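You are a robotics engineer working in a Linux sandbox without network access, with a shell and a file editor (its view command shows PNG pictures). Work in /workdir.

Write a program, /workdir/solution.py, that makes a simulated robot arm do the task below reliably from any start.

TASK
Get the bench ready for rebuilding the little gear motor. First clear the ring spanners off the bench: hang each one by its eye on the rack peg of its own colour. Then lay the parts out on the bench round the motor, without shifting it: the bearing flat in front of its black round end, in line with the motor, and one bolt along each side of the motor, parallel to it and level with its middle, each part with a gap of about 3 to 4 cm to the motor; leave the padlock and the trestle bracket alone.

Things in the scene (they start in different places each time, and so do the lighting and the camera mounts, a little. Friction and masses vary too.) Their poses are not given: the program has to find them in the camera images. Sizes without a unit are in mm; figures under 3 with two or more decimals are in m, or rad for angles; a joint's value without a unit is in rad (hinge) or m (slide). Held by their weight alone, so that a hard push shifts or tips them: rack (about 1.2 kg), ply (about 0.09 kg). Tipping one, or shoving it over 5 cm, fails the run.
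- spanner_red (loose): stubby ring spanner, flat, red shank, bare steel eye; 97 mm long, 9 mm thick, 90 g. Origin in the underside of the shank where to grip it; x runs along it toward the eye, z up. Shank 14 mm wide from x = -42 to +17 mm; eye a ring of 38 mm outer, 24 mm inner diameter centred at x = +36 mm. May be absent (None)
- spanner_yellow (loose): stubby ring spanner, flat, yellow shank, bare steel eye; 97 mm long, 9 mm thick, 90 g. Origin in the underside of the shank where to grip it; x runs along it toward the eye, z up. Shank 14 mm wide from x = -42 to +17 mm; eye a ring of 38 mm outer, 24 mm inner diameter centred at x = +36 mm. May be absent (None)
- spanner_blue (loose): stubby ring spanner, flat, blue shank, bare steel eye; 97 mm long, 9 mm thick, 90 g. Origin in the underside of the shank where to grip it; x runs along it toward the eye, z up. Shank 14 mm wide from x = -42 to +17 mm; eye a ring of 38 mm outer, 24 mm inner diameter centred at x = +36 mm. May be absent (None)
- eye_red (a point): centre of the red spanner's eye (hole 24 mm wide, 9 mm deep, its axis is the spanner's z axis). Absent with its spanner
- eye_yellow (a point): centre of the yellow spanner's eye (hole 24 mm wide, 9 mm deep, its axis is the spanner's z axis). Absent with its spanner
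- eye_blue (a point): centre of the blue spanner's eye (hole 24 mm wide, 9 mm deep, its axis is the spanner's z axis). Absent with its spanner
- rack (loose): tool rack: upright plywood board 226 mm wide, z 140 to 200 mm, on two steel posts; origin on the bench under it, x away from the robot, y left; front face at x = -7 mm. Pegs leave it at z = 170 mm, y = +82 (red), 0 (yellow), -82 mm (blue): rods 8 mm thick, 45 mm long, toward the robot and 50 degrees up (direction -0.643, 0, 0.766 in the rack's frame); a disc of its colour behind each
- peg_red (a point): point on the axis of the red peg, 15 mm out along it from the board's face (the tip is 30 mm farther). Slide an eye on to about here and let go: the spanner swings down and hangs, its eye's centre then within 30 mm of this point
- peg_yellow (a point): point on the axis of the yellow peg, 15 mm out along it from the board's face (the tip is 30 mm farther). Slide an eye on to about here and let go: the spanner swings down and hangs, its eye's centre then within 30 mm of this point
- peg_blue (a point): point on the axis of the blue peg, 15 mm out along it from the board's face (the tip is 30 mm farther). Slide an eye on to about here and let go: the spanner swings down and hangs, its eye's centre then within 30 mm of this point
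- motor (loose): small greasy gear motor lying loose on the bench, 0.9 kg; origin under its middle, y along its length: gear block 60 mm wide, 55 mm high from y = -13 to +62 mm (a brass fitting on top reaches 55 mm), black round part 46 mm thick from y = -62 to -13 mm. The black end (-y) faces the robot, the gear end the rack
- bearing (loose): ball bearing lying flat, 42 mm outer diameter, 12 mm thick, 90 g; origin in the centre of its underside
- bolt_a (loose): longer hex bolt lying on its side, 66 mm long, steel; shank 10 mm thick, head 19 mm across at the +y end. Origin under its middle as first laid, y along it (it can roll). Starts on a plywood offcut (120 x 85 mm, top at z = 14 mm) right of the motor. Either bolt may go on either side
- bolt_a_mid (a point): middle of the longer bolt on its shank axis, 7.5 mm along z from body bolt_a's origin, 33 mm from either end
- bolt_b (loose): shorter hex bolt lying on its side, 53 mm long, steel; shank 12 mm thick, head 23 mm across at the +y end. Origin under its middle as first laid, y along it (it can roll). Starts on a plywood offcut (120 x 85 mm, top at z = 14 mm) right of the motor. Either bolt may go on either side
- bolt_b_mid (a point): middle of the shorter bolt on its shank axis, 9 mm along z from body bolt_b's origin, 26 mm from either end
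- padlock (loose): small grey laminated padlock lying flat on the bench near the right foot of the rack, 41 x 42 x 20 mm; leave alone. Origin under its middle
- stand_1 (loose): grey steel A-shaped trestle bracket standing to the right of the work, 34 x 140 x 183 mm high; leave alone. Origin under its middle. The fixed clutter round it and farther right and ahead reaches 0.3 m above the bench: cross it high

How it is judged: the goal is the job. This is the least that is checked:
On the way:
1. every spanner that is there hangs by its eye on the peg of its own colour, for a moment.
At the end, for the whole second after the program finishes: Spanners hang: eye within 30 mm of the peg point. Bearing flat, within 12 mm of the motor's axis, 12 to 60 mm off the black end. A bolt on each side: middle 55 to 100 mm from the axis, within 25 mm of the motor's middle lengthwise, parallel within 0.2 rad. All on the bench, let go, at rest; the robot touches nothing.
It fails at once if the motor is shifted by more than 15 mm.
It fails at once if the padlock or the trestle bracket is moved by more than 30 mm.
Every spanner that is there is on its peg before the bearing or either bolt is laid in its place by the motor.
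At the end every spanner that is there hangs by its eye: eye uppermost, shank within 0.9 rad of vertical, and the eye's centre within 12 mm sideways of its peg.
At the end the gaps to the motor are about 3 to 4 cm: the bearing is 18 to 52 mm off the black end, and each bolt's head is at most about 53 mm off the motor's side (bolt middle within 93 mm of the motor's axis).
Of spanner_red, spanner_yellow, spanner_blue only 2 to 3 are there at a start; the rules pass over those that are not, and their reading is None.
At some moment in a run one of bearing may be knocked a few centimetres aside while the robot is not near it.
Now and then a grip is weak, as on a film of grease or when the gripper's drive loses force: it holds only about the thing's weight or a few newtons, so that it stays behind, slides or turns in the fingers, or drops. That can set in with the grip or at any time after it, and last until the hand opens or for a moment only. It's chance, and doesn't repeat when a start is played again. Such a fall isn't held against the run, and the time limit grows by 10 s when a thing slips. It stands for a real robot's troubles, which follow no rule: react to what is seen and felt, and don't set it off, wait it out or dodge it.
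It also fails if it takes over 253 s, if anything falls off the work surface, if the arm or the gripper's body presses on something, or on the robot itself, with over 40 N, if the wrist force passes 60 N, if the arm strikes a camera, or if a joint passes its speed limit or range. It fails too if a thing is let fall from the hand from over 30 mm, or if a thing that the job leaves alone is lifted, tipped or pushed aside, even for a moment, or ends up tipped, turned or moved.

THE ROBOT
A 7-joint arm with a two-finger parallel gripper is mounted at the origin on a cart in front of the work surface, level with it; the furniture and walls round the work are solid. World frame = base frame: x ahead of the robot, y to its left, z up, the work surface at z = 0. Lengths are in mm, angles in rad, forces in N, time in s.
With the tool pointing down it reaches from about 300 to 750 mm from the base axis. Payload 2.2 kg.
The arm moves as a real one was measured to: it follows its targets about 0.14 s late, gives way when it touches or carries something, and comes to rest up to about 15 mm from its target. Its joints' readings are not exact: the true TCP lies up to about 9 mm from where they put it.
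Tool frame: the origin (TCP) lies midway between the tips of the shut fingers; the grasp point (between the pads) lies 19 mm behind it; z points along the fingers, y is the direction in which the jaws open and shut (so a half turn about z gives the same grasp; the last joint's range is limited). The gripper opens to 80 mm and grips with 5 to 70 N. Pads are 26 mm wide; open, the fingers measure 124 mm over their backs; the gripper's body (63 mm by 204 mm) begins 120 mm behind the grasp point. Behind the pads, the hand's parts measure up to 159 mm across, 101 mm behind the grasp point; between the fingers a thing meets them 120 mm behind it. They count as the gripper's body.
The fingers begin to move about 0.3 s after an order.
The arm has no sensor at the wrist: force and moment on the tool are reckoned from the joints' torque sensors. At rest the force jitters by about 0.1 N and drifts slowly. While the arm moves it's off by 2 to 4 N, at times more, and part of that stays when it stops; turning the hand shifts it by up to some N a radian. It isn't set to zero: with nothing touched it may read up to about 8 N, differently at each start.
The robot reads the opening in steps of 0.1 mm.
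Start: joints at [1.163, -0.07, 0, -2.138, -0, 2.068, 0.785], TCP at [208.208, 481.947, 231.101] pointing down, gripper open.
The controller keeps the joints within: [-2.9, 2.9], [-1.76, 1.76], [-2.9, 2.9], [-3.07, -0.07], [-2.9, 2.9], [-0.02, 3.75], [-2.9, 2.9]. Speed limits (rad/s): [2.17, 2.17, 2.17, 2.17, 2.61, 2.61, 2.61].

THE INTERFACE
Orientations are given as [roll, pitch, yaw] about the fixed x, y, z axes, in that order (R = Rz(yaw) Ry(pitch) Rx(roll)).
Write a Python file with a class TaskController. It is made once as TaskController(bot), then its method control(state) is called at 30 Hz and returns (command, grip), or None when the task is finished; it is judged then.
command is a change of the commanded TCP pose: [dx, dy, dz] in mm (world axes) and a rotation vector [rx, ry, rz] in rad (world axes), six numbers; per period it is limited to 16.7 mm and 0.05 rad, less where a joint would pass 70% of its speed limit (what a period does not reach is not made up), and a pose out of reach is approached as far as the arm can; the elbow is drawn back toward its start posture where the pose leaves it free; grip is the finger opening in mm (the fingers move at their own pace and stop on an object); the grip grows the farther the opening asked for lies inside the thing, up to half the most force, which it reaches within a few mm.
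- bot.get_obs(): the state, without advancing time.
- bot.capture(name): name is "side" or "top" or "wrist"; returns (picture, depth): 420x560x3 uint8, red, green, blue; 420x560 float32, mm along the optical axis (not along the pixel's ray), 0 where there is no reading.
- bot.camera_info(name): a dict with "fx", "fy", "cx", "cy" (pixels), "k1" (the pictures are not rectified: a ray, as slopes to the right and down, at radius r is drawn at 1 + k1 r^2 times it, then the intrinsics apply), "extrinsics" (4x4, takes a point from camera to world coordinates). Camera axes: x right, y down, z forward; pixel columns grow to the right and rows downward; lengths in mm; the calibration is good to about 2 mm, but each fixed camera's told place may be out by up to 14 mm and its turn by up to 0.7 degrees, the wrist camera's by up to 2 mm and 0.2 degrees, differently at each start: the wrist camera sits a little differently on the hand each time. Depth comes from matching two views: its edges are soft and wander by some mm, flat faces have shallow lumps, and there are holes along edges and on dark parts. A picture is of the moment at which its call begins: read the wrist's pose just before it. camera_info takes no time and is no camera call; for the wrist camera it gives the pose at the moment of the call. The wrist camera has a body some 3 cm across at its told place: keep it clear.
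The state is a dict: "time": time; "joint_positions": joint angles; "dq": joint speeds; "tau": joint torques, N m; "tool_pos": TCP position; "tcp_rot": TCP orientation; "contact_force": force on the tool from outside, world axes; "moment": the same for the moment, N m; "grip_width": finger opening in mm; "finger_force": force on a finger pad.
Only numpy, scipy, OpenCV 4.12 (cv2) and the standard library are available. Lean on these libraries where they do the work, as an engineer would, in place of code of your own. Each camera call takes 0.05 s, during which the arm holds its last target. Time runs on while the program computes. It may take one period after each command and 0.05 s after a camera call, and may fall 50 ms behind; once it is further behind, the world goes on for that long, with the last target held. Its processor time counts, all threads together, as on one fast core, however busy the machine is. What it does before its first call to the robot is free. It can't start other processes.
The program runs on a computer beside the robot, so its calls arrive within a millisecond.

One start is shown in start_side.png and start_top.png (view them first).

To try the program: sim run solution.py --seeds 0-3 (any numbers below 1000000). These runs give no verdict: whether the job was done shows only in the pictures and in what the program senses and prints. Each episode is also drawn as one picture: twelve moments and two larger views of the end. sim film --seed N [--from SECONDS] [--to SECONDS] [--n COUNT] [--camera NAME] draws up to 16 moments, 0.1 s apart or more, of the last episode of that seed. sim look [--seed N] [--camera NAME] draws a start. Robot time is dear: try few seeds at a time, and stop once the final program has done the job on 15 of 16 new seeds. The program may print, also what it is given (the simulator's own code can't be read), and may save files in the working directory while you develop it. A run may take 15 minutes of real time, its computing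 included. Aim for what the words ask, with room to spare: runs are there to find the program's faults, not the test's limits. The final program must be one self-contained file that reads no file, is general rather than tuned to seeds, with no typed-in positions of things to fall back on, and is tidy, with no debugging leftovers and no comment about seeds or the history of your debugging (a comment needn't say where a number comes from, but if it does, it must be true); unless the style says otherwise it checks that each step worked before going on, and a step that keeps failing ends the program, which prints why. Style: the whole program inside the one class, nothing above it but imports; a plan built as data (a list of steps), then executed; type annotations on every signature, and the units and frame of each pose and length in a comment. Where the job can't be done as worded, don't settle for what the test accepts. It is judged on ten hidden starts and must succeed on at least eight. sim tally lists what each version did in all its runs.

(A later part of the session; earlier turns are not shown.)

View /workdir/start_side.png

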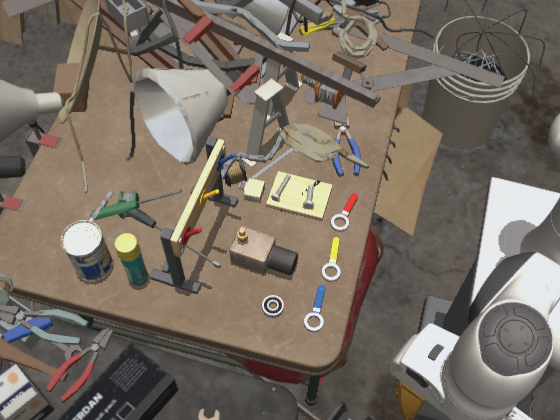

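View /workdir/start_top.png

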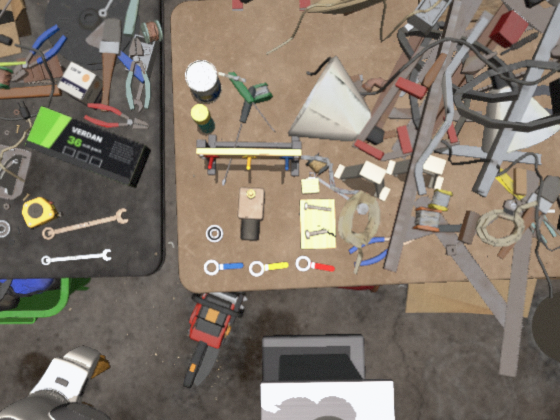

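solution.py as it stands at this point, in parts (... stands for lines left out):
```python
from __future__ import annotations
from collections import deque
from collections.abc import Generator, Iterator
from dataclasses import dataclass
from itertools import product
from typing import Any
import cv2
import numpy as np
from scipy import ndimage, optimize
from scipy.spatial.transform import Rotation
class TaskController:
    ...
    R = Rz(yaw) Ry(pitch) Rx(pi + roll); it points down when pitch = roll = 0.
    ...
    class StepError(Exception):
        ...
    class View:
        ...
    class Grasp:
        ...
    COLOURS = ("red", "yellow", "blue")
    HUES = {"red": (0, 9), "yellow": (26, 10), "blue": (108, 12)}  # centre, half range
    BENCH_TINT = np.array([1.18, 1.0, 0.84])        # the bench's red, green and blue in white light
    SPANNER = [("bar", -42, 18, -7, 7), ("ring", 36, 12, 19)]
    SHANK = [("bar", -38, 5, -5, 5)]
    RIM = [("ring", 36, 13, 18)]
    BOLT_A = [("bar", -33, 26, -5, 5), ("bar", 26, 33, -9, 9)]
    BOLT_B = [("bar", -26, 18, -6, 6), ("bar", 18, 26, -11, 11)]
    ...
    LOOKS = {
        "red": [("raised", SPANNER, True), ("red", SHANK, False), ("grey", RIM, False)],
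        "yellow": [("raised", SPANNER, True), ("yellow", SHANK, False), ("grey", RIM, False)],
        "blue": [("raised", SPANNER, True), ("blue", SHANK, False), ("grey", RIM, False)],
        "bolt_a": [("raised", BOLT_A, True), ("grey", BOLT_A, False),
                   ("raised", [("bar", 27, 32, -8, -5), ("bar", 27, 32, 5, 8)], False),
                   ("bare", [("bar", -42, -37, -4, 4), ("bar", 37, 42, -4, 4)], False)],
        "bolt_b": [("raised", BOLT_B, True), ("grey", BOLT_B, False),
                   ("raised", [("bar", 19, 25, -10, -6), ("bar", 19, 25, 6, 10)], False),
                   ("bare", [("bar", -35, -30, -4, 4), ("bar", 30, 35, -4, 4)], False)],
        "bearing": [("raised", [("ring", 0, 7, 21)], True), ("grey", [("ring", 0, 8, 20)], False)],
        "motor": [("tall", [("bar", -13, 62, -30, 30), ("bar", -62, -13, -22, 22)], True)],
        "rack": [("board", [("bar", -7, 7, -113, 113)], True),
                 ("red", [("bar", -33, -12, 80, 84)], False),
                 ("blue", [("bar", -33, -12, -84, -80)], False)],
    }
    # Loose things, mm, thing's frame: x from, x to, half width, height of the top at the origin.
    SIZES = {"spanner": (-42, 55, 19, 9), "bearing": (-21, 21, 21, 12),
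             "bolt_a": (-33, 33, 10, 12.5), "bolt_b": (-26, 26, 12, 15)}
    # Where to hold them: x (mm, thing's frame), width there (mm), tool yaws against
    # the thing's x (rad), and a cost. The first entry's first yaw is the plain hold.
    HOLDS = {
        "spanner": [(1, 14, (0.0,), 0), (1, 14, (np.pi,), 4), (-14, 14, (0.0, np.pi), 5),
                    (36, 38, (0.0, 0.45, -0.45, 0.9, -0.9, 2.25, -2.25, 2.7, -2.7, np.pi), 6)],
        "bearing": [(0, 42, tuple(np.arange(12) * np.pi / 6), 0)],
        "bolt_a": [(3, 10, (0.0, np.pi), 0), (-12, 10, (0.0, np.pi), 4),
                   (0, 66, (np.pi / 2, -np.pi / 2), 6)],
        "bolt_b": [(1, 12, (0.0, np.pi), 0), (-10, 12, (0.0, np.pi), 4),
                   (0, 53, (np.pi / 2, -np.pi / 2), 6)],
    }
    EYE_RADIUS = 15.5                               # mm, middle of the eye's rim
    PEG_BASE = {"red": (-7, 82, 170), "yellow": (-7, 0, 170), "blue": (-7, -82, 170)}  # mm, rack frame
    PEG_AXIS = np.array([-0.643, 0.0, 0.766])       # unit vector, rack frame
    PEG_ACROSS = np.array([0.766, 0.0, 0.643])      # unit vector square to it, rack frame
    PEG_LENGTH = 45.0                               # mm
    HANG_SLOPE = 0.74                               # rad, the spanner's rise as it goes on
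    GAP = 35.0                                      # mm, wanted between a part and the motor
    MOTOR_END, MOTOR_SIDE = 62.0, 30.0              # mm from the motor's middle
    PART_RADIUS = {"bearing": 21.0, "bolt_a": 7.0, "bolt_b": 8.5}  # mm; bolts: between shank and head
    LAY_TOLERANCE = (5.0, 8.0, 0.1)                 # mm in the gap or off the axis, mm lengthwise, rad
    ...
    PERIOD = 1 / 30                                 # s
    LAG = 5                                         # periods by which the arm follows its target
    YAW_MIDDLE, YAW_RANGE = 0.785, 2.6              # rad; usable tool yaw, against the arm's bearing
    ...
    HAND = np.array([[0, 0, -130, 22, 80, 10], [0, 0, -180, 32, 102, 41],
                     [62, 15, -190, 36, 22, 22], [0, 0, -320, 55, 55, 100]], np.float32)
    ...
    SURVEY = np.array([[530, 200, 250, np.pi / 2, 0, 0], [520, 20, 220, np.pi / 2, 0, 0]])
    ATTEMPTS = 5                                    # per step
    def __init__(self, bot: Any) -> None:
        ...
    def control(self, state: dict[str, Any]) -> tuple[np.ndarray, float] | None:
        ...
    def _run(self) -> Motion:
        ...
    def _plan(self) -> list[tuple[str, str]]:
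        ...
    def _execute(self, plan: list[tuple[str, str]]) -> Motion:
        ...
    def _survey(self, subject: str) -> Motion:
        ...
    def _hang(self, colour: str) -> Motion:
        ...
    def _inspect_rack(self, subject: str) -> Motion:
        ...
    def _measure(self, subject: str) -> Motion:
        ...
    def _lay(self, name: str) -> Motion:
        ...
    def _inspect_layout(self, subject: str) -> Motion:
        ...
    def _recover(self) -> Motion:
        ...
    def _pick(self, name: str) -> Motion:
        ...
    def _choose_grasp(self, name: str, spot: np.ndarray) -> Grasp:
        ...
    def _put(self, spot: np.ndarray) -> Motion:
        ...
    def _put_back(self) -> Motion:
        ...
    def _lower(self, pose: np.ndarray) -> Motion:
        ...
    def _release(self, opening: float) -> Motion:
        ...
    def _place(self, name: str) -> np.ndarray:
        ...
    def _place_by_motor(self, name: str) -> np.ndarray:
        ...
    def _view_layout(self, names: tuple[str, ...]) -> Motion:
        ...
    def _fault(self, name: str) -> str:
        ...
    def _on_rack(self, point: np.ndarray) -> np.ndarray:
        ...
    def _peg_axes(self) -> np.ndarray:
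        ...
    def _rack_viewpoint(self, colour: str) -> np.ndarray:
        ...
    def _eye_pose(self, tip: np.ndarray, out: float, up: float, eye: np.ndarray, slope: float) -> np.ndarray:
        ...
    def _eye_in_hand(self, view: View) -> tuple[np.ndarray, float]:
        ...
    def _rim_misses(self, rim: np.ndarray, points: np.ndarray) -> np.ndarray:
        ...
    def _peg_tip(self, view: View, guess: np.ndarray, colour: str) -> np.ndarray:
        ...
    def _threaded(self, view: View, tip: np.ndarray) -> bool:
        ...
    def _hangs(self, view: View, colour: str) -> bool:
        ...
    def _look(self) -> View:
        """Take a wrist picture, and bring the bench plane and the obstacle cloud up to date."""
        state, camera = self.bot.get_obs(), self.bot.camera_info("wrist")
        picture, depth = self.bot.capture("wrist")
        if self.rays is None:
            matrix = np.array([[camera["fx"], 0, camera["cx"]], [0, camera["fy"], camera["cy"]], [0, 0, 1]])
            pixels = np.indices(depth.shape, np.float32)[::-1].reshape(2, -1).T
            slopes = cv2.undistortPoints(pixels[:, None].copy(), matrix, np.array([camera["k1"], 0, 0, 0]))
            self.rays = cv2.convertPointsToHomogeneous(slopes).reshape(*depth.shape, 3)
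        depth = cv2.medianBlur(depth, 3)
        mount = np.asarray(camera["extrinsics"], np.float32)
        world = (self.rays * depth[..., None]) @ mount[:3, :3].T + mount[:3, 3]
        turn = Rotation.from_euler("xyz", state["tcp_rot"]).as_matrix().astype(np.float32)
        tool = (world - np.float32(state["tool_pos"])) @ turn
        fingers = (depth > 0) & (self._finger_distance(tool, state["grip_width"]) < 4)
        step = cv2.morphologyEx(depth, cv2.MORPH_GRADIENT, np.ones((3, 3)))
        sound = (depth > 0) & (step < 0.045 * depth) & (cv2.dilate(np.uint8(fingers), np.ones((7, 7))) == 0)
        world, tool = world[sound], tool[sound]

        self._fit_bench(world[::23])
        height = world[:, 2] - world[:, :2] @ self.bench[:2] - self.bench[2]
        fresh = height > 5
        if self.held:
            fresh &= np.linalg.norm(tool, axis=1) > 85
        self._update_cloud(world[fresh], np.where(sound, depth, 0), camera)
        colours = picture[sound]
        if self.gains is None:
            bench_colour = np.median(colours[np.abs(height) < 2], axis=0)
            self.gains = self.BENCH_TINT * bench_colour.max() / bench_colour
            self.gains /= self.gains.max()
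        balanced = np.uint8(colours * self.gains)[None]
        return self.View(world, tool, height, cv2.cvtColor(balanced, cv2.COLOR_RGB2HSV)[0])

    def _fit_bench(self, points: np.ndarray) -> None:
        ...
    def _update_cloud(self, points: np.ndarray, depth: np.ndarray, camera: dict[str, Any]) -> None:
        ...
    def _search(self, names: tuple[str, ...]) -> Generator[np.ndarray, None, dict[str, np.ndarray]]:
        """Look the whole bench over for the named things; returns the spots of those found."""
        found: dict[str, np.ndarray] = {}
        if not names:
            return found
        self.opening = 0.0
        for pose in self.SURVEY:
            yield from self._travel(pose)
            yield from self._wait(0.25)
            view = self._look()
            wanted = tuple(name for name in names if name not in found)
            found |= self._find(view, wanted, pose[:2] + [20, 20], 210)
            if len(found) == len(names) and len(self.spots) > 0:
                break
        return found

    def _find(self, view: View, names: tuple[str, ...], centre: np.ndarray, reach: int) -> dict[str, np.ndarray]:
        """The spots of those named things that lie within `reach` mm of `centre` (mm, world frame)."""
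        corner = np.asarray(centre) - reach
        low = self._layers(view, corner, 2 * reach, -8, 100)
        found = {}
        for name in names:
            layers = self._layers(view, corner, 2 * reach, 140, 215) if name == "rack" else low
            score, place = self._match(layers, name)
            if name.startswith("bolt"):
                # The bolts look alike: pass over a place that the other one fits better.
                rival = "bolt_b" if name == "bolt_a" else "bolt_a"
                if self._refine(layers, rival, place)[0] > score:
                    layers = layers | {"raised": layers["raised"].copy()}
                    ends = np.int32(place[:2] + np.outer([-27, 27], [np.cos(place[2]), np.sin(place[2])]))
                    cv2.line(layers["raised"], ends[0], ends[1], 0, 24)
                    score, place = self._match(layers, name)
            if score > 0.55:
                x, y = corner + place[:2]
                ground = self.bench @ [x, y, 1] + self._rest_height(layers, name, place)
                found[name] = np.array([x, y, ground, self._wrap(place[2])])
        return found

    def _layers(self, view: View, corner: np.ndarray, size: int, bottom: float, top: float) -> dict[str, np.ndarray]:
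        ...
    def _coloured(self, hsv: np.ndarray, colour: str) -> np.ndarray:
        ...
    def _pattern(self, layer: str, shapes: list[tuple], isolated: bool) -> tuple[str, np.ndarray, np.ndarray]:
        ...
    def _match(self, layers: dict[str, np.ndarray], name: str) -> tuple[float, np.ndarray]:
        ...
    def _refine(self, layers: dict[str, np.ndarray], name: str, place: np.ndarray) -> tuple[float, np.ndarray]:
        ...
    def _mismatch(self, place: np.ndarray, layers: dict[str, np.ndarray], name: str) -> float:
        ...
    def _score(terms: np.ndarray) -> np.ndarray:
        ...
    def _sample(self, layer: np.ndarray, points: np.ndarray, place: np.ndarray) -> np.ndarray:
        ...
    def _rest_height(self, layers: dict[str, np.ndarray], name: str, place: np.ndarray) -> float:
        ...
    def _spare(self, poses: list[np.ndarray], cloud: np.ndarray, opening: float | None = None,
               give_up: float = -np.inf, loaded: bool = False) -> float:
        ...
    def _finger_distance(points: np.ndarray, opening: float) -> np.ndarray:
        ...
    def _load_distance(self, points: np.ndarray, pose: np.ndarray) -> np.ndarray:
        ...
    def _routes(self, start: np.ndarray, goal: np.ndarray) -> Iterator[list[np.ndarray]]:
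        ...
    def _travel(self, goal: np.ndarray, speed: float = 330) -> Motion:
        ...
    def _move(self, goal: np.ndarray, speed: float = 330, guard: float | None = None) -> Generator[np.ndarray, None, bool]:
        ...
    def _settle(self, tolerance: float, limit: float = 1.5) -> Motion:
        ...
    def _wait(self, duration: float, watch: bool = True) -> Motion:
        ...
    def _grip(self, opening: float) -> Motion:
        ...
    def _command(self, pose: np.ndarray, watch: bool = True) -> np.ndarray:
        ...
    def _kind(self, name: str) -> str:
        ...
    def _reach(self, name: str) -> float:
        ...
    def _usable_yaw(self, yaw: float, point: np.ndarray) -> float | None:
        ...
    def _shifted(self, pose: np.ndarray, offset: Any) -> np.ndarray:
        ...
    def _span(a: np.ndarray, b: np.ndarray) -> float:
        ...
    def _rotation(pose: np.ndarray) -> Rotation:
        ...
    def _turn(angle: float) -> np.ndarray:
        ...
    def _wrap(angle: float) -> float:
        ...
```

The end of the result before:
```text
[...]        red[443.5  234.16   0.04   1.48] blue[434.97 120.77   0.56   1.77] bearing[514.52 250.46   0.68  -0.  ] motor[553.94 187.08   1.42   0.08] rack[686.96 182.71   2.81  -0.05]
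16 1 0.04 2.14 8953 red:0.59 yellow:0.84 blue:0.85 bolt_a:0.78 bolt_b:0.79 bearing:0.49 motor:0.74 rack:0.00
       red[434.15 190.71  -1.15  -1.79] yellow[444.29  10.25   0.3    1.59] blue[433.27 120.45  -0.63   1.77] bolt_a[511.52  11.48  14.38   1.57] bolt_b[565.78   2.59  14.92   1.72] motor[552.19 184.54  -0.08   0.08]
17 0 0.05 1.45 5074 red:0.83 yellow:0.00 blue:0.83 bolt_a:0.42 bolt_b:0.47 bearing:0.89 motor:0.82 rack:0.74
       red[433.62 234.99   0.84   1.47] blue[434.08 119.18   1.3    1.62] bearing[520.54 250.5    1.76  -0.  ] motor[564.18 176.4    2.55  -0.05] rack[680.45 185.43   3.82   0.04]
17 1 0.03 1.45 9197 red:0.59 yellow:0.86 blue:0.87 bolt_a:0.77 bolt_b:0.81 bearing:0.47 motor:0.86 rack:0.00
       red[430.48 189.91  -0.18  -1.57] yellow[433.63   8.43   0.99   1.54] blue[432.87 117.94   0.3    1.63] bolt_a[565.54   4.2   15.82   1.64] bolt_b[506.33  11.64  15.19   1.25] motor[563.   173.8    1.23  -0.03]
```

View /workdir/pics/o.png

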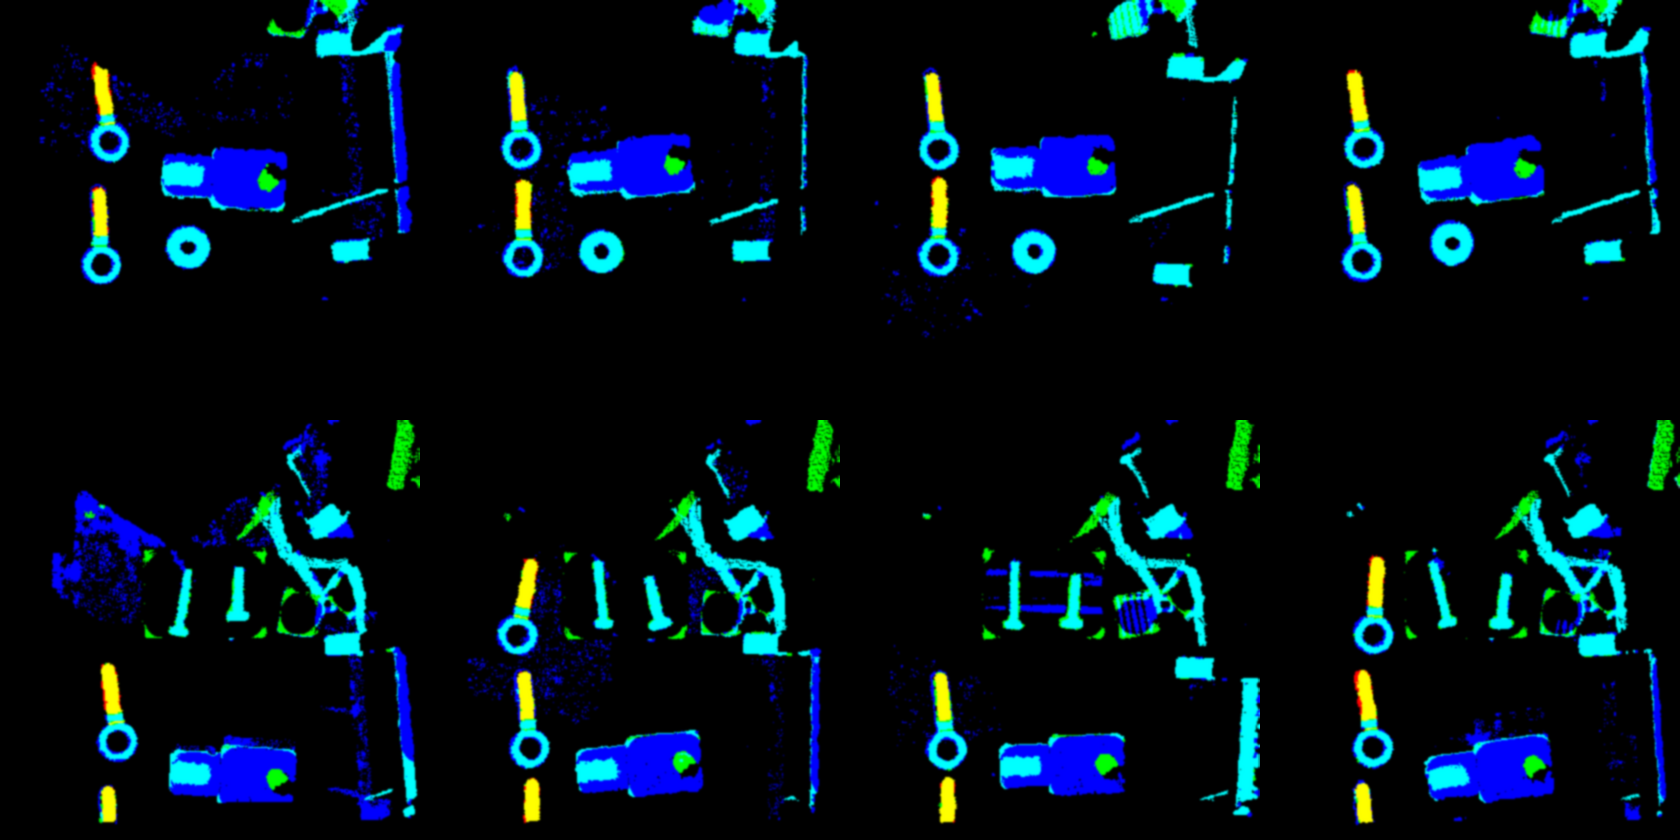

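```bash
cd /workdir; cat > ed.py <<'E'
class Ed:
    def __enter__(s): s.s=open('/workdir/solution.py').read(); return s
    def __call__(s,a,b):
        assert s.s.count(a)==1,(a,s.s.count(a)); s.s=s.s.replace(a,b)
    def __exit__(s,e,*a):
        if e is None: open('/workdir/solution.py','w').write(s.s)
E
python3 - <<'E'
from ed import Ed
with Ed() as rep:
    rep('''            self.gains = self.BENCH_TINT * bench_colour.max() / bench_colour
            self.gains /= self.gains.max()
        balanced = np.uint8(colours * self.gains)[None]''','''            self.gains = self.BENCH_TINT / bench_colour
            self.gains /= self.gains.min()
        balanced = np.uint8(np.minimum(colours * self.gains, 255))[None]''')
    rep('''        found: dict[str, np.ndarray] = {}
        if not names:
            return found
        self.opening = 0.0
        for pose in self.SURVEY:
            yield from self._travel(pose)
            yield from self._wait(0.25)
            view = self._look()
            wanted = tuple(name for name in names if name not in found)
            found |= self._find(view, wanted, pose[:2] + [20, 20], 210)
            if len(found) == len(names) and len(self.spots) > 0:
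                break
        return found
''','''        found: dict[str, np.ndarray] = {}
        scores = dict.fromkeys(names, 0.0)
        for pose in self.SURVEY:
            doubtful = tuple(name for name in names if scores[name] < 0.78)
            if doubtful:
                self.opening = 0.0
                yield from self._travel(pose)
                yield from self._wait(0.25)
                found |= self._find(self._look(), doubtful, pose[:2] + [20, 20], 210, scores)
        return found
''')
    rep('''centre: np.ndarray, reach: int) -> dict[str, np.ndarray]:
        """The spots of those named things that lie within `reach` mm of `centre` (mm, world frame)."""
''','''centre: np.ndarray, reach: int,
              scores: dict[str, float] | None = None) -> dict[str, np.ndarray]:
        """The spots of those named things that lie within `reach` mm of `centre` (mm, world frame).
        With `scores`, only of those that match better than they have so far, which is noted there."""
        scores = {} if scores is None else scores
''')
    rep('''            if score > 0.55:
''','''            if score > max(self.LEAST_SCORE[self._kind(name)], scores.get(name, 0.0)):
                scores[name] = score
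''')
    rep('''    # Loose things, mm''','''    LEAST_SCORE = {"spanner": 0.5, "bolt_a": 0.56, "bolt_b": 0.56, "bearing": 0.62, "motor": 0.6, "rack": 0.4}
    # Loose things, mm''')
E
cat > dev_tail.py <<'E'

import pickle, os
_T = TaskController
class TaskController(_T):
    def __init__(s, bot):
        np.set_printoptions(suppress=True, precision=2, linewidth=200)
        s.shots=[]; s.log=[]; s.txt=[]
        class B:
            def get_obs(_): s._o=bot.get_obs(); return s._o
            def camera_info(_,n): s._i=bot.camera_info(n); return s._i
            def capture(_,n):
                p,z=bot.capture(n); s.shots.append((p,z,s._i,s._o)); return p,z
        super().__init__(B()); s.tag=None
    def say(s,*a):
        t=f"{s.state['time']:.1f} [{len(s.shots)-1}] "+' '.join(str(np.round(x,2)) if isinstance(x,(float,np.floating)) else str(x) for x in a)
        with open(f'logs/{s.tag}.txt','a') as f: f.write(t+'\n')
    def control(s, st):
        if s.tag is None:
            s.tag='%05d'%(abs(st['contact_force']@[1e3,1e4,1e5])%1e5); print('tag',s.tag); open(f'logs/{s.tag}.txt','w')
        s.log.append(np.r_[st['time'],st['tool_pos'],s.target,st['contact_force'],st['grip_width'],st['finger_force'],st['joint_positions'],s.held is not None])
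        r=super().control(st)
        if r is None or len(s.log)%900==0: pickle.dump((np.array(s.log),s.shots),open(f'logs/{s.tag}.pkl','wb'))
        return r
    def _find(s,v,n,c,r,sc=None):
        sc={} if sc is None else sc
        f=super()._find(v,n,c,r,sc); s.say('find',n,*[f'{k}:{sc[k]:.2f}{x}' for k,x in f.items()]); return f
    def _choose_grasp(s,n,sp):
        g=super()._choose_grasp(n,sp); s.say('grasp',n,g.pose,g.opening,g.plain); return g
    def _eye_in_hand(s,v):
        r=super()._eye_in_hand(v); s.say('eye',*r); return r
    def _peg_tip(s,v,g,c):
        r=super()._peg_tip(v,g,c); s.say('tip',r,r-g,s.state['joint_positions']); return r
    def _threaded(s,v,t):
        r=super()._threaded(v,t); s.say('threaded',r,s.state['tool_pos']-s.target[:3]); return r
    def _lower(s,p):
        yield from super()._lower(p); s.say('lowered',s.state['tool_pos']-p[:3],'touch' if abs(s.target[2]-p[2])>1e-6 else '')
    def _grip(s,o):
        yield from super()._grip(o); s.say('grip',o,s.state['grip_width'],s.state['finger_force'])
    def _fault(s,n):
        if n in s.spots:
            m=s.spots['motor']; e=Rotation.from_euler('z',-m[3]).apply(s.spots[n][:3]-s._place(n)[:3]); s.say('err',n,e,s._wrap(2*(s.spots[n][3]-m[3]))/2)
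        return super()._fault(n)
    def _recover(s):
        s.say('RECOVER',s.state['tool_pos'],s.state['grip_width']); yield from super()._recover()
E
mkdir -p logs; cat > go.sh <<'E'
cd /workdir; cat solution.py dev_tail.py > dev.py; sim run dev.py --seeds $1
E
sh go.sh 0; cat logs/*.txt
```

```text
seed 0: ran (130.03 s, 3.92 s of it while the program computed)
  peaks (forces smoothed over 0.04 s; joint_speed as a share of its limit): {'wrist_N': 13.67, 'joint_speed': 0.72}
  printed:
    tag 42466
    11.7 s, hang yellow, attempt 1: the spanner has slipped or turned in the fingers
    21.6 s, hang yellow, attempt 2: the spanner has slipped or turned in the fingers
    31.6 s, hang yellow, attempt 3: the spanner has slipped or turned in the fingers
    41.7 s, hang yellow, attempt 4: the spanner has slipped or turned in the fingers
    69.3 s, hang blue, attempt 1: the spanner has slipped or turned in the fingers
    101.7 s, lay bearing, attempt 1: the fingers closed to 34.6 mm, not 42 mm
    105.2 s, lay bearing, attempt 2: it is no longer where it was
    113.6 s, lay bearing, attempt 3: the fingers closed to 33.3 mm, not 42 mm
    117.8 s, lay bearing, attempt 4: it is no longer where it was
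    127.9 s, lay bearing, attempt 5: the fingers closed to 30.8 mm, not 42 mm
    Stopped: 'lay bearing' failed 5 times
seed 0 drawn, picture: /workdir/pics/film_19_0.png
1 run
2.2 [0] find ('red', 'yellow', 'blue', 'bolt_a', 'bolt_b', 'bearing', 'motor', 'rack') yellow:0.84[444.59 116.03   2.14   1.43] blue:0.84[440.17 238.4    1.58   1.53] bearing:0.88[527.96 256.81   2.1    0.03] motor:0.83[563.5  187.48   2.64   0.06] rack:0.76[687.37 159.85   3.61  -0.08]
5.0 [1] find ('red', 'bolt_a', 'bolt_b', 'rack') bolt_a:0.78[513.03  12.08  15.57   1.72] bolt_b:0.84[567.54   3.51  15.91   1.57]
5.0 [1] grasp yellow [444.73 117.02   3.34   1.43   0.     0.  ] 32.0 True
7.1 [2] find ('yellow',) yellow:0.86[443.14 117.95   1.75   1.44]
7.1 [2] grasp yellow [443.27 118.94   2.95   1.44   0.     0.  ] 32.0 True
10.6 [2] lowered [-2.87 -0.61 -0.1 ] 
11.3 [2] grip 0.0 11.51 35.08
11.7 [3] RECOVER [444.99 120.07   7.11] 11.51
15.2 [3] lowered [-2.68 -1.29  0.6 ] touch
15.9 [3] grip 28 27.98 0.23
16.3 [3] grasp yellow [444.73 117.02   3.34   1.43   0.     0.  ] 32.0 True
17.0 [4] find ('yellow',) yellow:0.85[446.9  115.12   1.75   1.44]
17.0 [4] grasp yellow [447.03 116.12   2.95   1.44   0.     0.  ] 32.0 True
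20.6 [4] lowered [-3.07 -0.69 -1.34] 
21.3 [4] grip 0.0 11.41 34.99
21.6 [5] RECOVER [450.51 117.1    7.87] 11.41
25.2 [5] lowered [-3.28 -0.96  0.52] 
25.9 [5] grip 28 27.98 1.45
26.3 [5] grasp yellow [444.73 117.02   3.34   1.43   0.     0.  ] 32.0 True
27.0 [6] find ('yellow',) yellow:0.86[445.97 115.87   1.77   1.44]
27.0 [6] grasp yellow [446.1  116.86   2.97   1.44   0.     0.  ] 32.0 True
30.6 [6] lowered [-2.86 -0.81 -1.38] 
31.3 [6] grip 0.0 11.41 34.99
31.6 [7] RECOVER [449.55 117.78   7.88] 11.41
35.2 [7] lowered [-3.28 -0.69  0.57] 
35.9 [7] grip 28 27.98 0.97
36.3 [7] grasp yellow [444.73 117.02   3.34   1.43   0.     0.  ] 32.0 True
37.0 [8] find ('yellow',) yellow:0.85[446.28 116.02   1.74   1.44]
37.0 [8] grasp yellow [446.41 117.02   2.94   1.44   0.     0.  ] 32.0 True
40.6 [8] lowered [-2.97 -0.62 -1.35] 
41.3 [8] grip 0.0 11.41 34.99
41.7 [9] RECOVER [449.85 118.1    7.86] 11.41
45.2 [9] lowered [-2.6  -0.66  2.31] touch
46.0 [9] grip 28 27.98 0.03
46.5 [9] grasp yellow [444.73 117.02   3.34   1.43   0.     0.  ] 32.0 True
47.1 [10] find ('yellow',) yellow:0.86[445.08 115.72   1.77   1.45]
47.1 [10] grasp yellow [445.21 116.71   2.97   1.45   0.     0.  ] 32.0 True
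50.8 [10] lowered [-2.21 -0.52 -1.77] 
51.5 [10] grip 0.0 9.49 34.99
51.8 [11] eye [35.97  1.38 -3.74] -0.01
56.2 [12] eye [36.57  1.51 -3.61] -0.01
56.2 [12] tip [645.75 162.93 208.78] [-5.79  0.21  0.71] [-1.2  -0.38  1.54 -2.62 -0.18  3.3   1.5 ]
58.2 [13] eye [36.39  1.67 -3.57] -0.01
59.6 [14] threaded True [ 0.01  1.06 -0.17]
60.5 [14] grip 36 35.96 0.0
62.0 [15] grasp blue [440.22 239.4    2.78   1.53   0.     0.  ] 32.0 True
64.7 [16] find ('blue',) blue:0.86[438.77 241.07   2.25   1.54]
64.7 [16] grasp blue [438.8  242.06   3.45   1.54   0.     0.  ] 32.0 True
68.2 [16] lowered [-3.18 -1.48 -0.6 ] 
69.0 [16] grip 0.0 9.29 35.0
69.3 [17] RECOVER [440.9  243.66   8.09] 9.29
72.8 [17] lowered [-2.78 -2.5   1.4 ] 
73.5 [17] grip 28 27.88 2.13
74.0 [17] grasp blue [440.22 239.4    2.78   1.53   0.     0.  ] 32.0 True
74.7 [18] find ('blue',) blue:0.86[441.83 236.88   1.93   1.54]
74.7 [18] grasp blue [441.87 237.88   3.13   1.54   0.     0.  ] 32.0 True
78.2 [18] lowered [-2.87 -1.28 -1.48] 
78.9 [18] grip 0.0 9.19 35.0
79.3 [19] eye [36.28  1.26 -3.12] -0.01
83.7 [20] eye [36.59  1.66 -2.67] -0.01
83.7 [20] tip [639.74  81.2  209.14] [-5.27  0.22  1.07] [-1.12 -0.26  1.4  -2.72  0.21  3.37  1.02]
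85.6 [21] eye [36.63  1.73 -2.68] -0.01
87.1 [22] threaded True [-0.07  4.05  0.28]
88.0 [22] grip 36 35.96 0.0
92.9 [25] find ('red',)
94.3 [26] find ('red',)
95.5 [27] find ('motor', 'bearing') motor:0.85[562.5  187.43   2.36   0.07] bearing:0.87[533.   232.96   1.96  -0.  ]
95.5 [27] grasp bearing [533.   232.96   6.37   1.57   0.25   0.  ] 60.0 False
96.6 [28] find ('bearing',) bearing:0.70[533.71 232.85   2.93   0.05]
96.6 [28] grasp bearing [533.71 232.85   7.35   1.62   0.25   0.  ] 60.0 False
100.1 [28] lowered [-4.07 -1.7  -0.88] 
100.9 [28] grip 0.0 34.64 35.0
101.7 [28] grip 60.0 59.99 0.0
101.7 [28] RECOVER [534.68 232.94   6.31] 59.99
103.8 [29] find ('bearing',) bearing:0.79[535.52 231.49   2.32   0.  ]
103.8 [29] grasp bearing [535.52 231.49   9.75   1.57   0.5    0.  ] 60.0 False
105.2 [30] find ('bearing',)
105.2 [30] RECOVER [541.44 253.7   75.89] 59.99
106.9 [31] find ('bearing',) bearing:0.81[535.6  232.07   2.31   0.03]
106.9 [31] grasp bearing [535.6  232.07   6.73   1.6    0.25   0.  ] 60.0 False
108.0 [32] find ('bearing',) bearing:0.76[535.09 233.54   2.87  -0.  ]
108.0 [32] grasp bearing [535.09 233.54  10.3    1.57   0.5    0.  ] 60.0 False
112.0 [32] lowered [-3.4  -1.86  0.04] 
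112.8 [32] grip 0.0 33.33 35.0
113.6 [32] grip 60.0 59.99 0.02
113.6 [32] RECOVER [536.57 234.36   8.89] 59.99
116.7 [33] find ('bearing',) bearing:0.80[536.5  231.52   2.31   0.  ]
116.7 [33] grasp bearing [536.5  231.52   6.73   1.57   0.25   0.  ] 52.0 False
117.8 [34] find ('bearing',)
117.8 [34] RECOVER [539.24 235.6   72.62] 52.02
119.8 [35] find ('bearing',) bearing:0.80[536.25 231.94   2.25   0.04]
119.8 [35] grasp bearing [536.25 231.94   6.67   1.61   0.25   0.  ] 60.0 False
121.0 [36] find ('bearing',) bearing:0.63[535.78 233.41   2.87   0.  ]
121.0 [36] grasp bearing [535.78 233.41  12.93   1.57   0.75   0.  ] 60.0 False
126.2 [36] lowered [-0.47 -0.15  1.07] 
127.0 [36] grip 0.0 30.8 35.0
127.9 [36] grip 60.0 59.99 0.0
127.9 [36] RECOVER [535.   232.71  13.58] 59.99
```

```bash
cd /workdir; cat > plot.py <<'E'
import pickle,sys,numpy as np,cv2
L,sh=pickle.load(open(f'logs/{sys.argv[1]}.pkl','rb')); t0,t1=float(sys.argv[2]),float(sys.argv[3])
e=L[:,1:4]-np.roll(L[:,4:7],4,0)
m=(L[:,0]>=t0)&(L[:,0]<=t1); W=1700
pan=[('pos',L[:,1:4]-[450,100,0],-100,300),('err',e,-12,12),('F',L[:,10:13],-15,15),('w,ff',L[:,13:15],0,80),('q',L[:,15:22],-3,4)]
out=[]
C=[(0,0,255),(0,160,0),(255,0,0),(0,160,160),(160,0,160),(160,160,0),(0,0,0)]
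for n,D,lo,hi in pan:
    im=np.full((240,W,3),255,'u1')
    for t in range(int(t0),int(t1)+1):
        x=int((t-t0)/(t1-t0)*W); cv2.line(im,(x,0),(x,240),(220,220,220)); cv2.putText(im,str(t),(x,235),0,.4,0)
    for v in np.linspace(lo,hi,9): y=int(240-(v-lo)/(hi-lo)*240); cv2.line(im,(0,y),(W,y),(220,220,220)); cv2.putText(im,f'{v:g}',(0,y),0,.4,0)
    for j in range(D.shape[1]):
        cv2.polylines(im,[np.int32(np.c_[(L[m,0]-t0)/(t1-t0)*W,240-(D[m,j]-lo)/(hi-lo)*240])],False,C[j])
    cv2.putText(im,n,(50,15),0,.6,0); im[-1]=0; out.append(im)
cv2.imwrite('pics/p.png',np.vstack(out))
E
cat > shots.py <<'E'
import pickle,sys,numpy as np,cv2
L,sh=pickle.load(open(f'logs/{sys.argv[1]}.pkl','rb')); r=[]
for k in sys.argv[2:]:
    im=sh[int(k)][0][...,::-1].copy(); cv2.putText(im,f"{k} t={sh[int(k)][3]['time']:.1f}",(5,20),0,.6,(0,255,0),2); r.append(im)
while len(r)%3: r.append(r[0]*0)
cv2.imwrite('pics/s.png',np.vstack([np.hstack(r[i:i+3]) for i in range(0,len(r),3)]))
E
python3 plot.py 42466 45 70; python3 shots.py 42466 10 11 12 13 14 15 24 27 30
```

View /workdir/pics/p.png

View /workdir/pics/s.png

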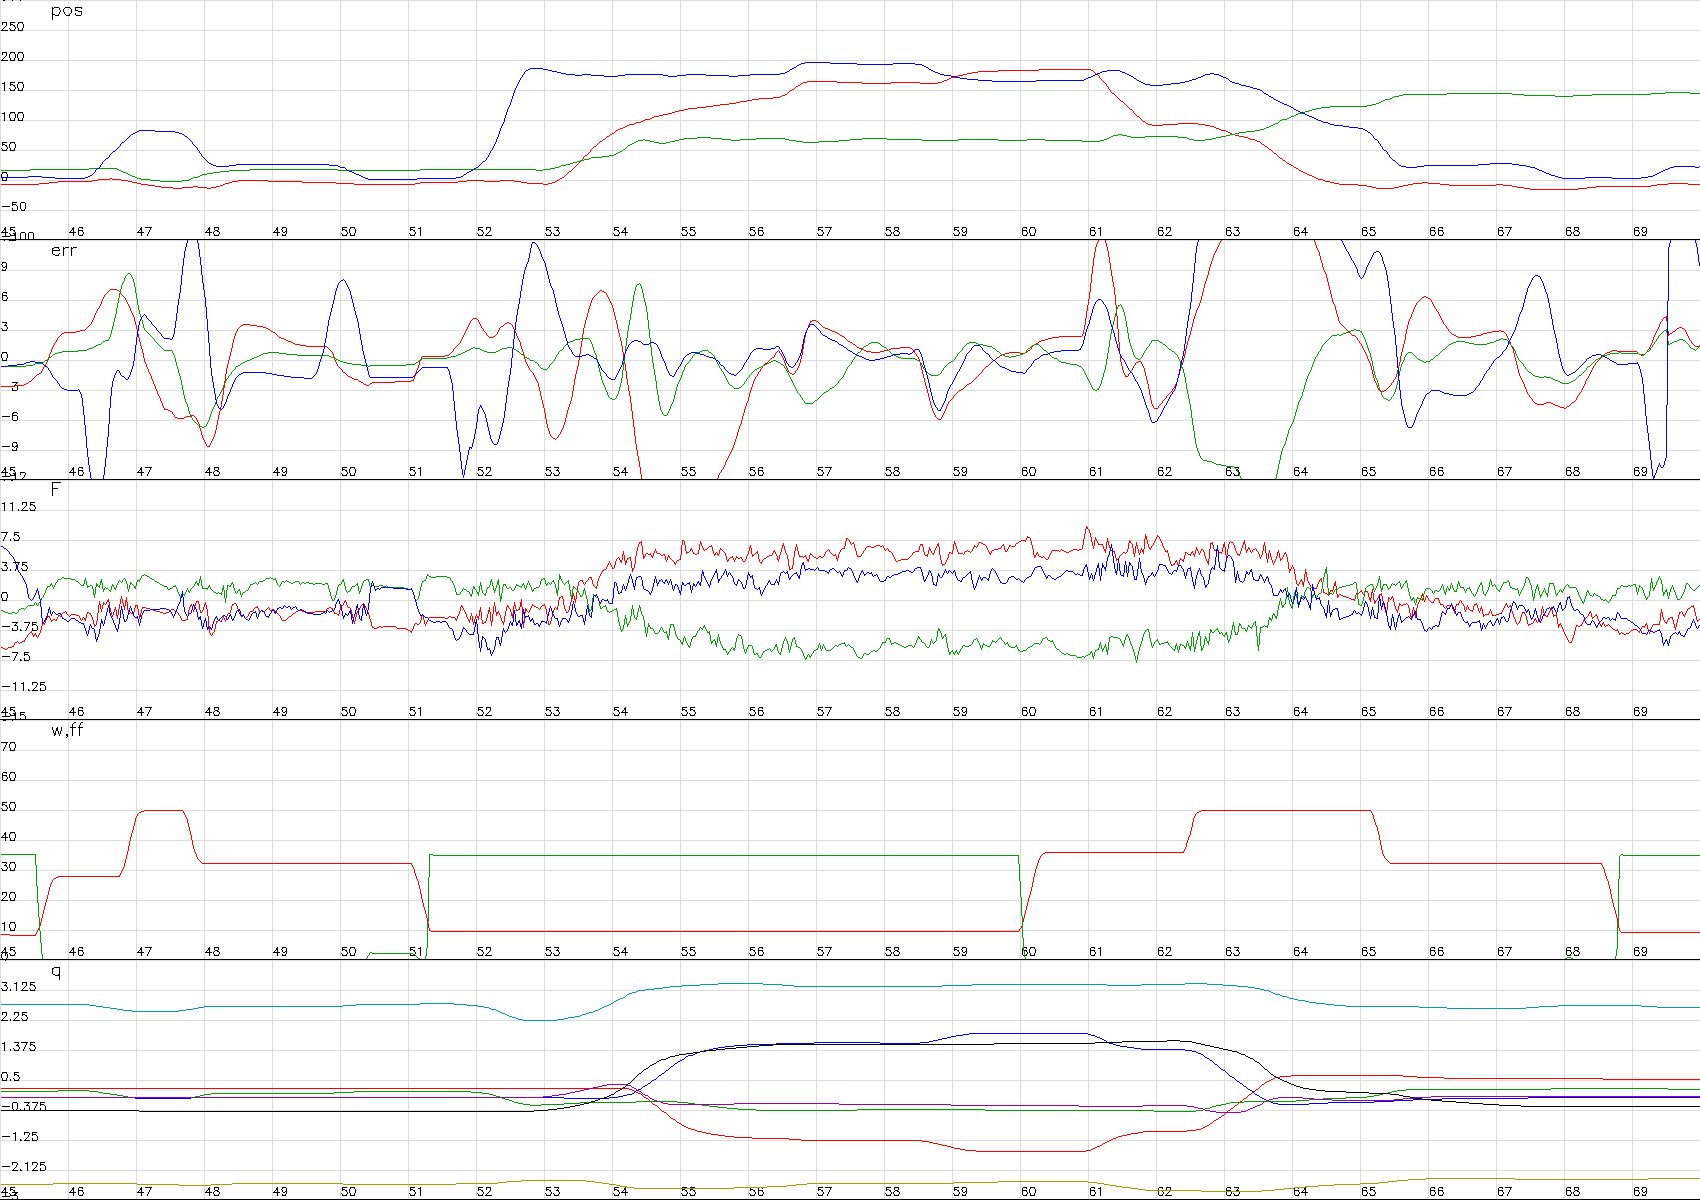

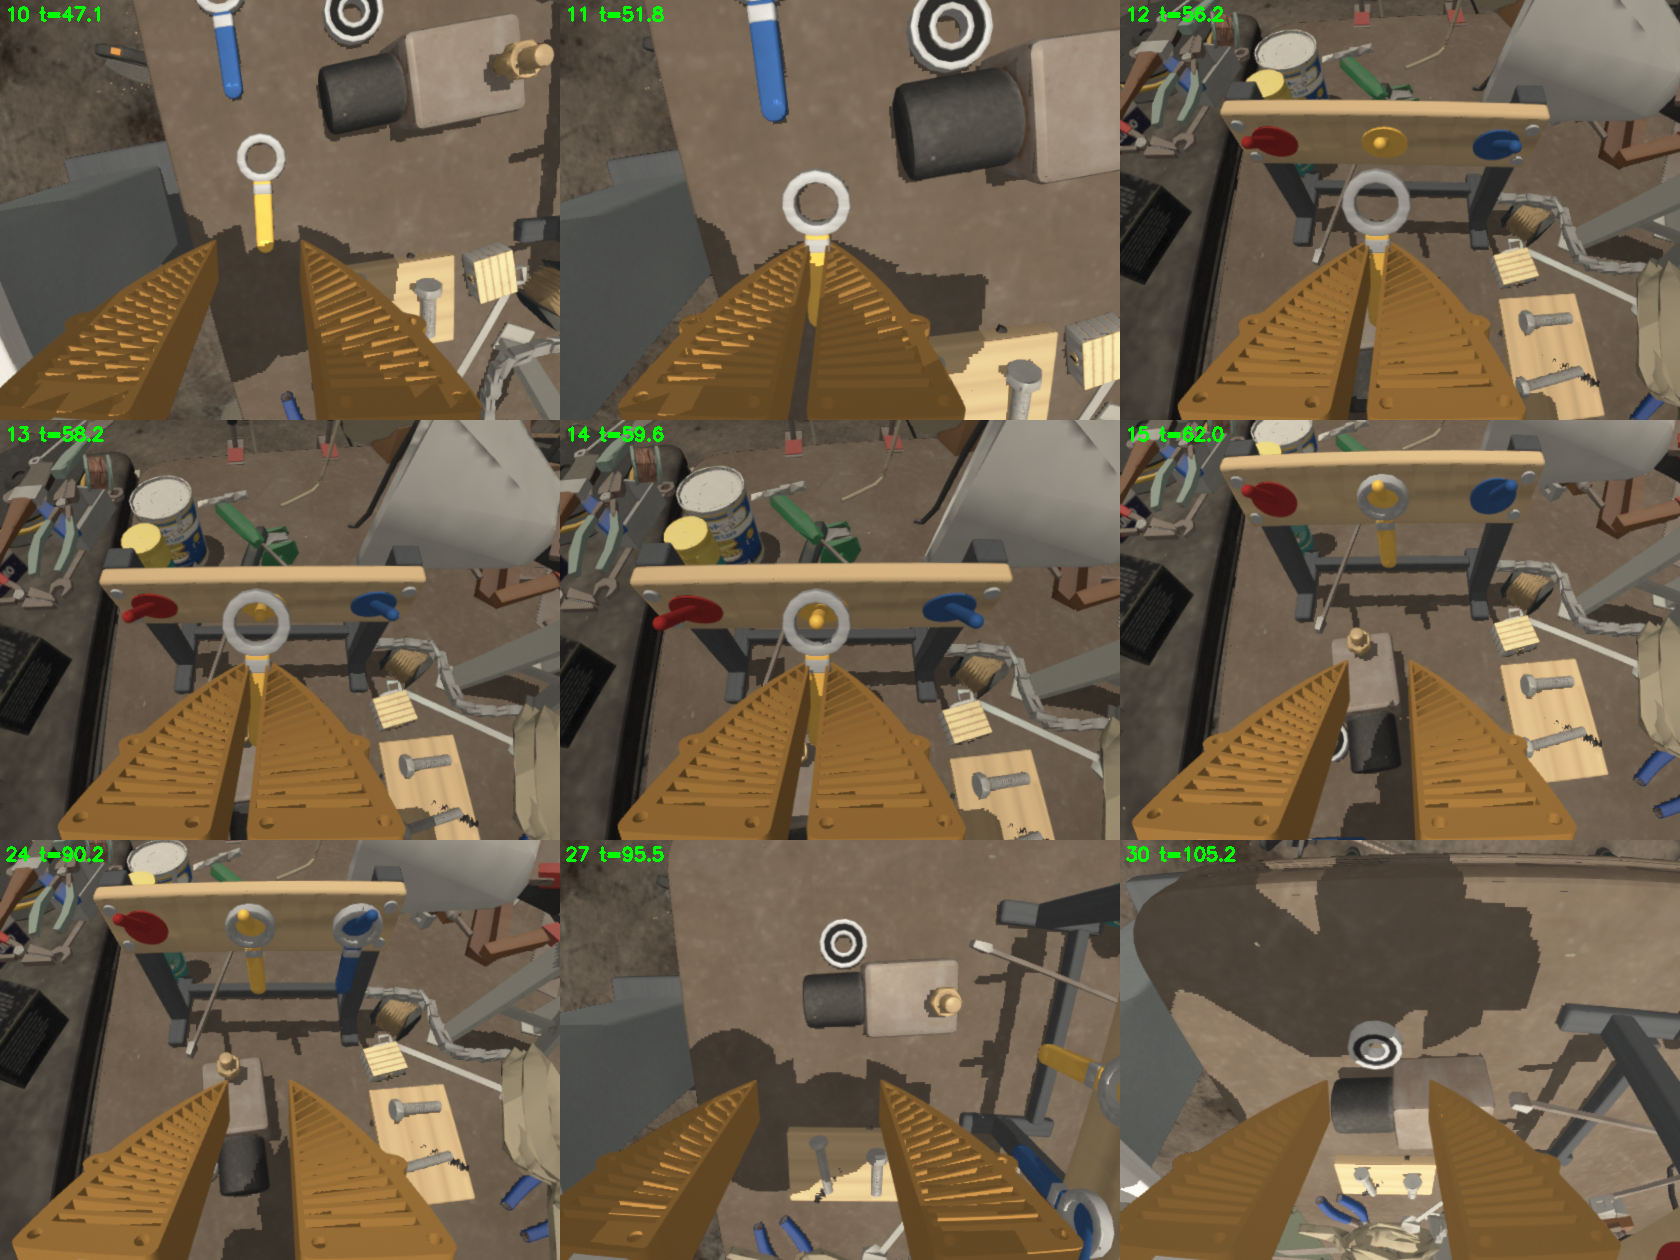

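```bash
cd /workdir; cat > ident.py <<'E'
import pickle,numpy as np
from scipy.spatial.transform import Rotation as Rot
from scipy.optimize import least_squares
np.set_printoptions(suppress=True,precision=4,linewidth=200)
DH=[(0,333,0),(0,0,-1),(0,316,1),(82.5,0,1),(-82.5,384,-1),(0,0,1),(88,0,1)]
def jac(q,p):
    R=np.eye(3);o=np.zeros(3);J=[]
    for (a,d,al),t in zip(DH,q):
        o=o+R[:,0]*a; R=R@Rot.from_euler('XZ',[al*np.pi/2,t]).as_matrix(); o=o+R[:,2]*d
        J.append(np.r_[np.cross(R[:,2],p-o),R[:,2]])
    return np.array(J).T,(p-o)@R
def load(k,n=None):
    log,_=pickle.load(open(f'data/probe{k}.pkl','rb')); log=log[:n]
    q=np.array([l[0]['joint_positions'] for l in log]);P=np.array([l[0]['tool_pos'] for l in log])
    dq=np.array([l[0]['dq'] for l in log])
    Rm=Rot.from_euler('xyz',[l[0]['tcp_rot'] for l in log]);C=np.array([l[1] for l in log]);Rc=Rot.from_matrix([l[2] for l in log])
    J=np.array([jac(a,b)[0] for a,b in zip(q,P)])
    idx=np.maximum(np.arange(len(q))-4,0)
    e=np.c_[C[idx]-P,(Rc[idx]*Rm.inv()).as_rotvec()]
    return q,dq,J,e,jac(q[-1],P[-1])[1]
D=[load(8,480),load(9,255)]; print(D[0][4])
W=np.array([1,1,1,200,200,200])
def feats(q,dq,J,l):
    s=np.zeros(7);S=[]
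    for d in np.diff(q,axis=0,prepend=q[:1]):
        s=np.sign(d)+(s-np.sign(d))*np.exp(-abs(d)/l);S.append(s)
    S=np.array(S)
    return np.concatenate([J*S[:,None],J*dq[:,None],J],2)
for l in (.0003,.001,.002,.004,.008):
    A=np.concatenate([feats(*d[:3],l) for d in D])*W[:,None];e=np.concatenate([d[3] for d in D])*W
    c=np.linalg.lstsq(A.reshape(-1,21),e.ravel(),rcond=None)[0]
    print(l,e.std(0),(e-A@c).std(0));print(c.reshape(3,7))
for k in range(10,18):
    d=load(k);A=feats(*d[:3],.001)*W[:,None];e=d[3]*W
    A0=np.concatenate([feats(*x[:3],.001) for x in D])*W[:,None];c=np.linalg.lstsq(A0.reshape(-1,21),np.concatenate([x[3] for x in D]).ravel()*np.tile(W,len(A0)),rcond=None)[0]
    print(k,e.std(0),(e-A@c).std(0))
E
python3 ident.py
```

```text
[  0.   -0.  312.3]
0.0003 [4.6245 3.7882 3.4364 1.8986 2.2112 2.9832] [3.1599 1.7614 2.9342 1.0064 1.8533 0.9989]
[[ 0.0034  0.008   0.0012  0.0075  0.0117  0.003   0.0131]
 [-0.006   0.0361 -0.0009  0.0424 -0.0486  0.0725  0.0046]
 [-0.0183 -0.0115  0.0184 -0.0025  0.003  -0.0045 -0.0026]]
0.001 [4.6245 3.7882 3.4364 1.8986 2.2112 2.9832] [3.1324 1.8583 3.0483 1.1038 1.9238 1.1694]
[[ 0.0027  0.0072  0.0011  0.0066  0.0103  0.0024  0.0104]
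 [-0.0042  0.0394 -0.0001  0.0456 -0.001   0.0747  0.0087]
 [-0.0151 -0.0116  0.0149 -0.0026  0.003  -0.0046 -0.0033]]
0.002 [4.6245 3.7882 3.4364 1.8986 2.2112 2.9832] [3.1225 1.9023 3.1043 1.1606 1.9592 1.2385]
[[ 0.0025  0.0069  0.001   0.0063  0.0098  0.0021  0.0095]
 [-0.0031  0.0406  0.      0.0466  0.025   0.0759  0.0103]
 [-0.014  -0.0117  0.0137 -0.0026  0.0029 -0.0046 -0.0034]]
0.004 [4.6245 3.7882 3.4364 1.8986 2.2112 2.9832] [3.111  1.9652 3.1609 1.2325 1.9972 1.2849]
[[ 0.0023  0.0067  0.001   0.006   0.0095  0.0018  0.009 ]
 [-0.0022  0.0418 -0.0003  0.0474  0.0608  0.0774  0.0111]
 [-0.0131 -0.0117  0.0127 -0.0026  0.003  -0.0047 -0.0035]]
0.008 [4.6245 3.7882 3.4364 1.8986 2.2112 2.9832] [3.1055 2.0507 3.2222 1.2986 2.0406 1.3114]
[[ 0.0021  0.0064  0.001   0.0058  0.0093  0.0016  0.0085]
 [-0.0026  0.0437  0.      0.0486  0.1053  0.0794  0.0115]
 [-0.0123 -0.0118  0.0118 -0.0026  0.0032 -0.0048 -0.0036]]
10 [4.7406 4.587  2.1178 1.7256 2.1265 0.9395] [3.07   2.8523 2.5961 1.036  1.7904 0.7017]
11 [4.7405 4.5877 2.1177 1.7252 2.1264 0.9393] [3.0579 2.8553 2.5927 1.0377 1.7916 0.7025]
12 [4.7405 4.5869 2.1181 1.7256 2.1266 0.9397] [3.0699 2.8625 2.584  1.0284 1.7862 0.7029]
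13 [4.7412 4.587  2.1181 1.7255 2.1261 0.9395] [3.0581 2.8626 2.5784 1.0241 1.7912 0.7081]
14 [4.7403 4.5874 2.1173 1.7254 2.1265 0.9397] [3.0644 2.8783 2.5855 1.0275 1.7959 0.7076]
15 [4.7407 4.5872 2.1177 1.7254 2.1265 0.9396] [3.07   2.8623 2.5918 1.0314 1.7938 0.7026]
16 [4.7403 4.5871 2.1184 1.7254 2.1265 0.9396] [3.0665 2.8514 2.5957 1.0292 1.79   0.7012]
17 [4.7405 4.5872 2.1181 1.7255 2.1264 0.9393] [3.0601 2.8591 2.5826 1.0342 1.7872 0.703 ]
```

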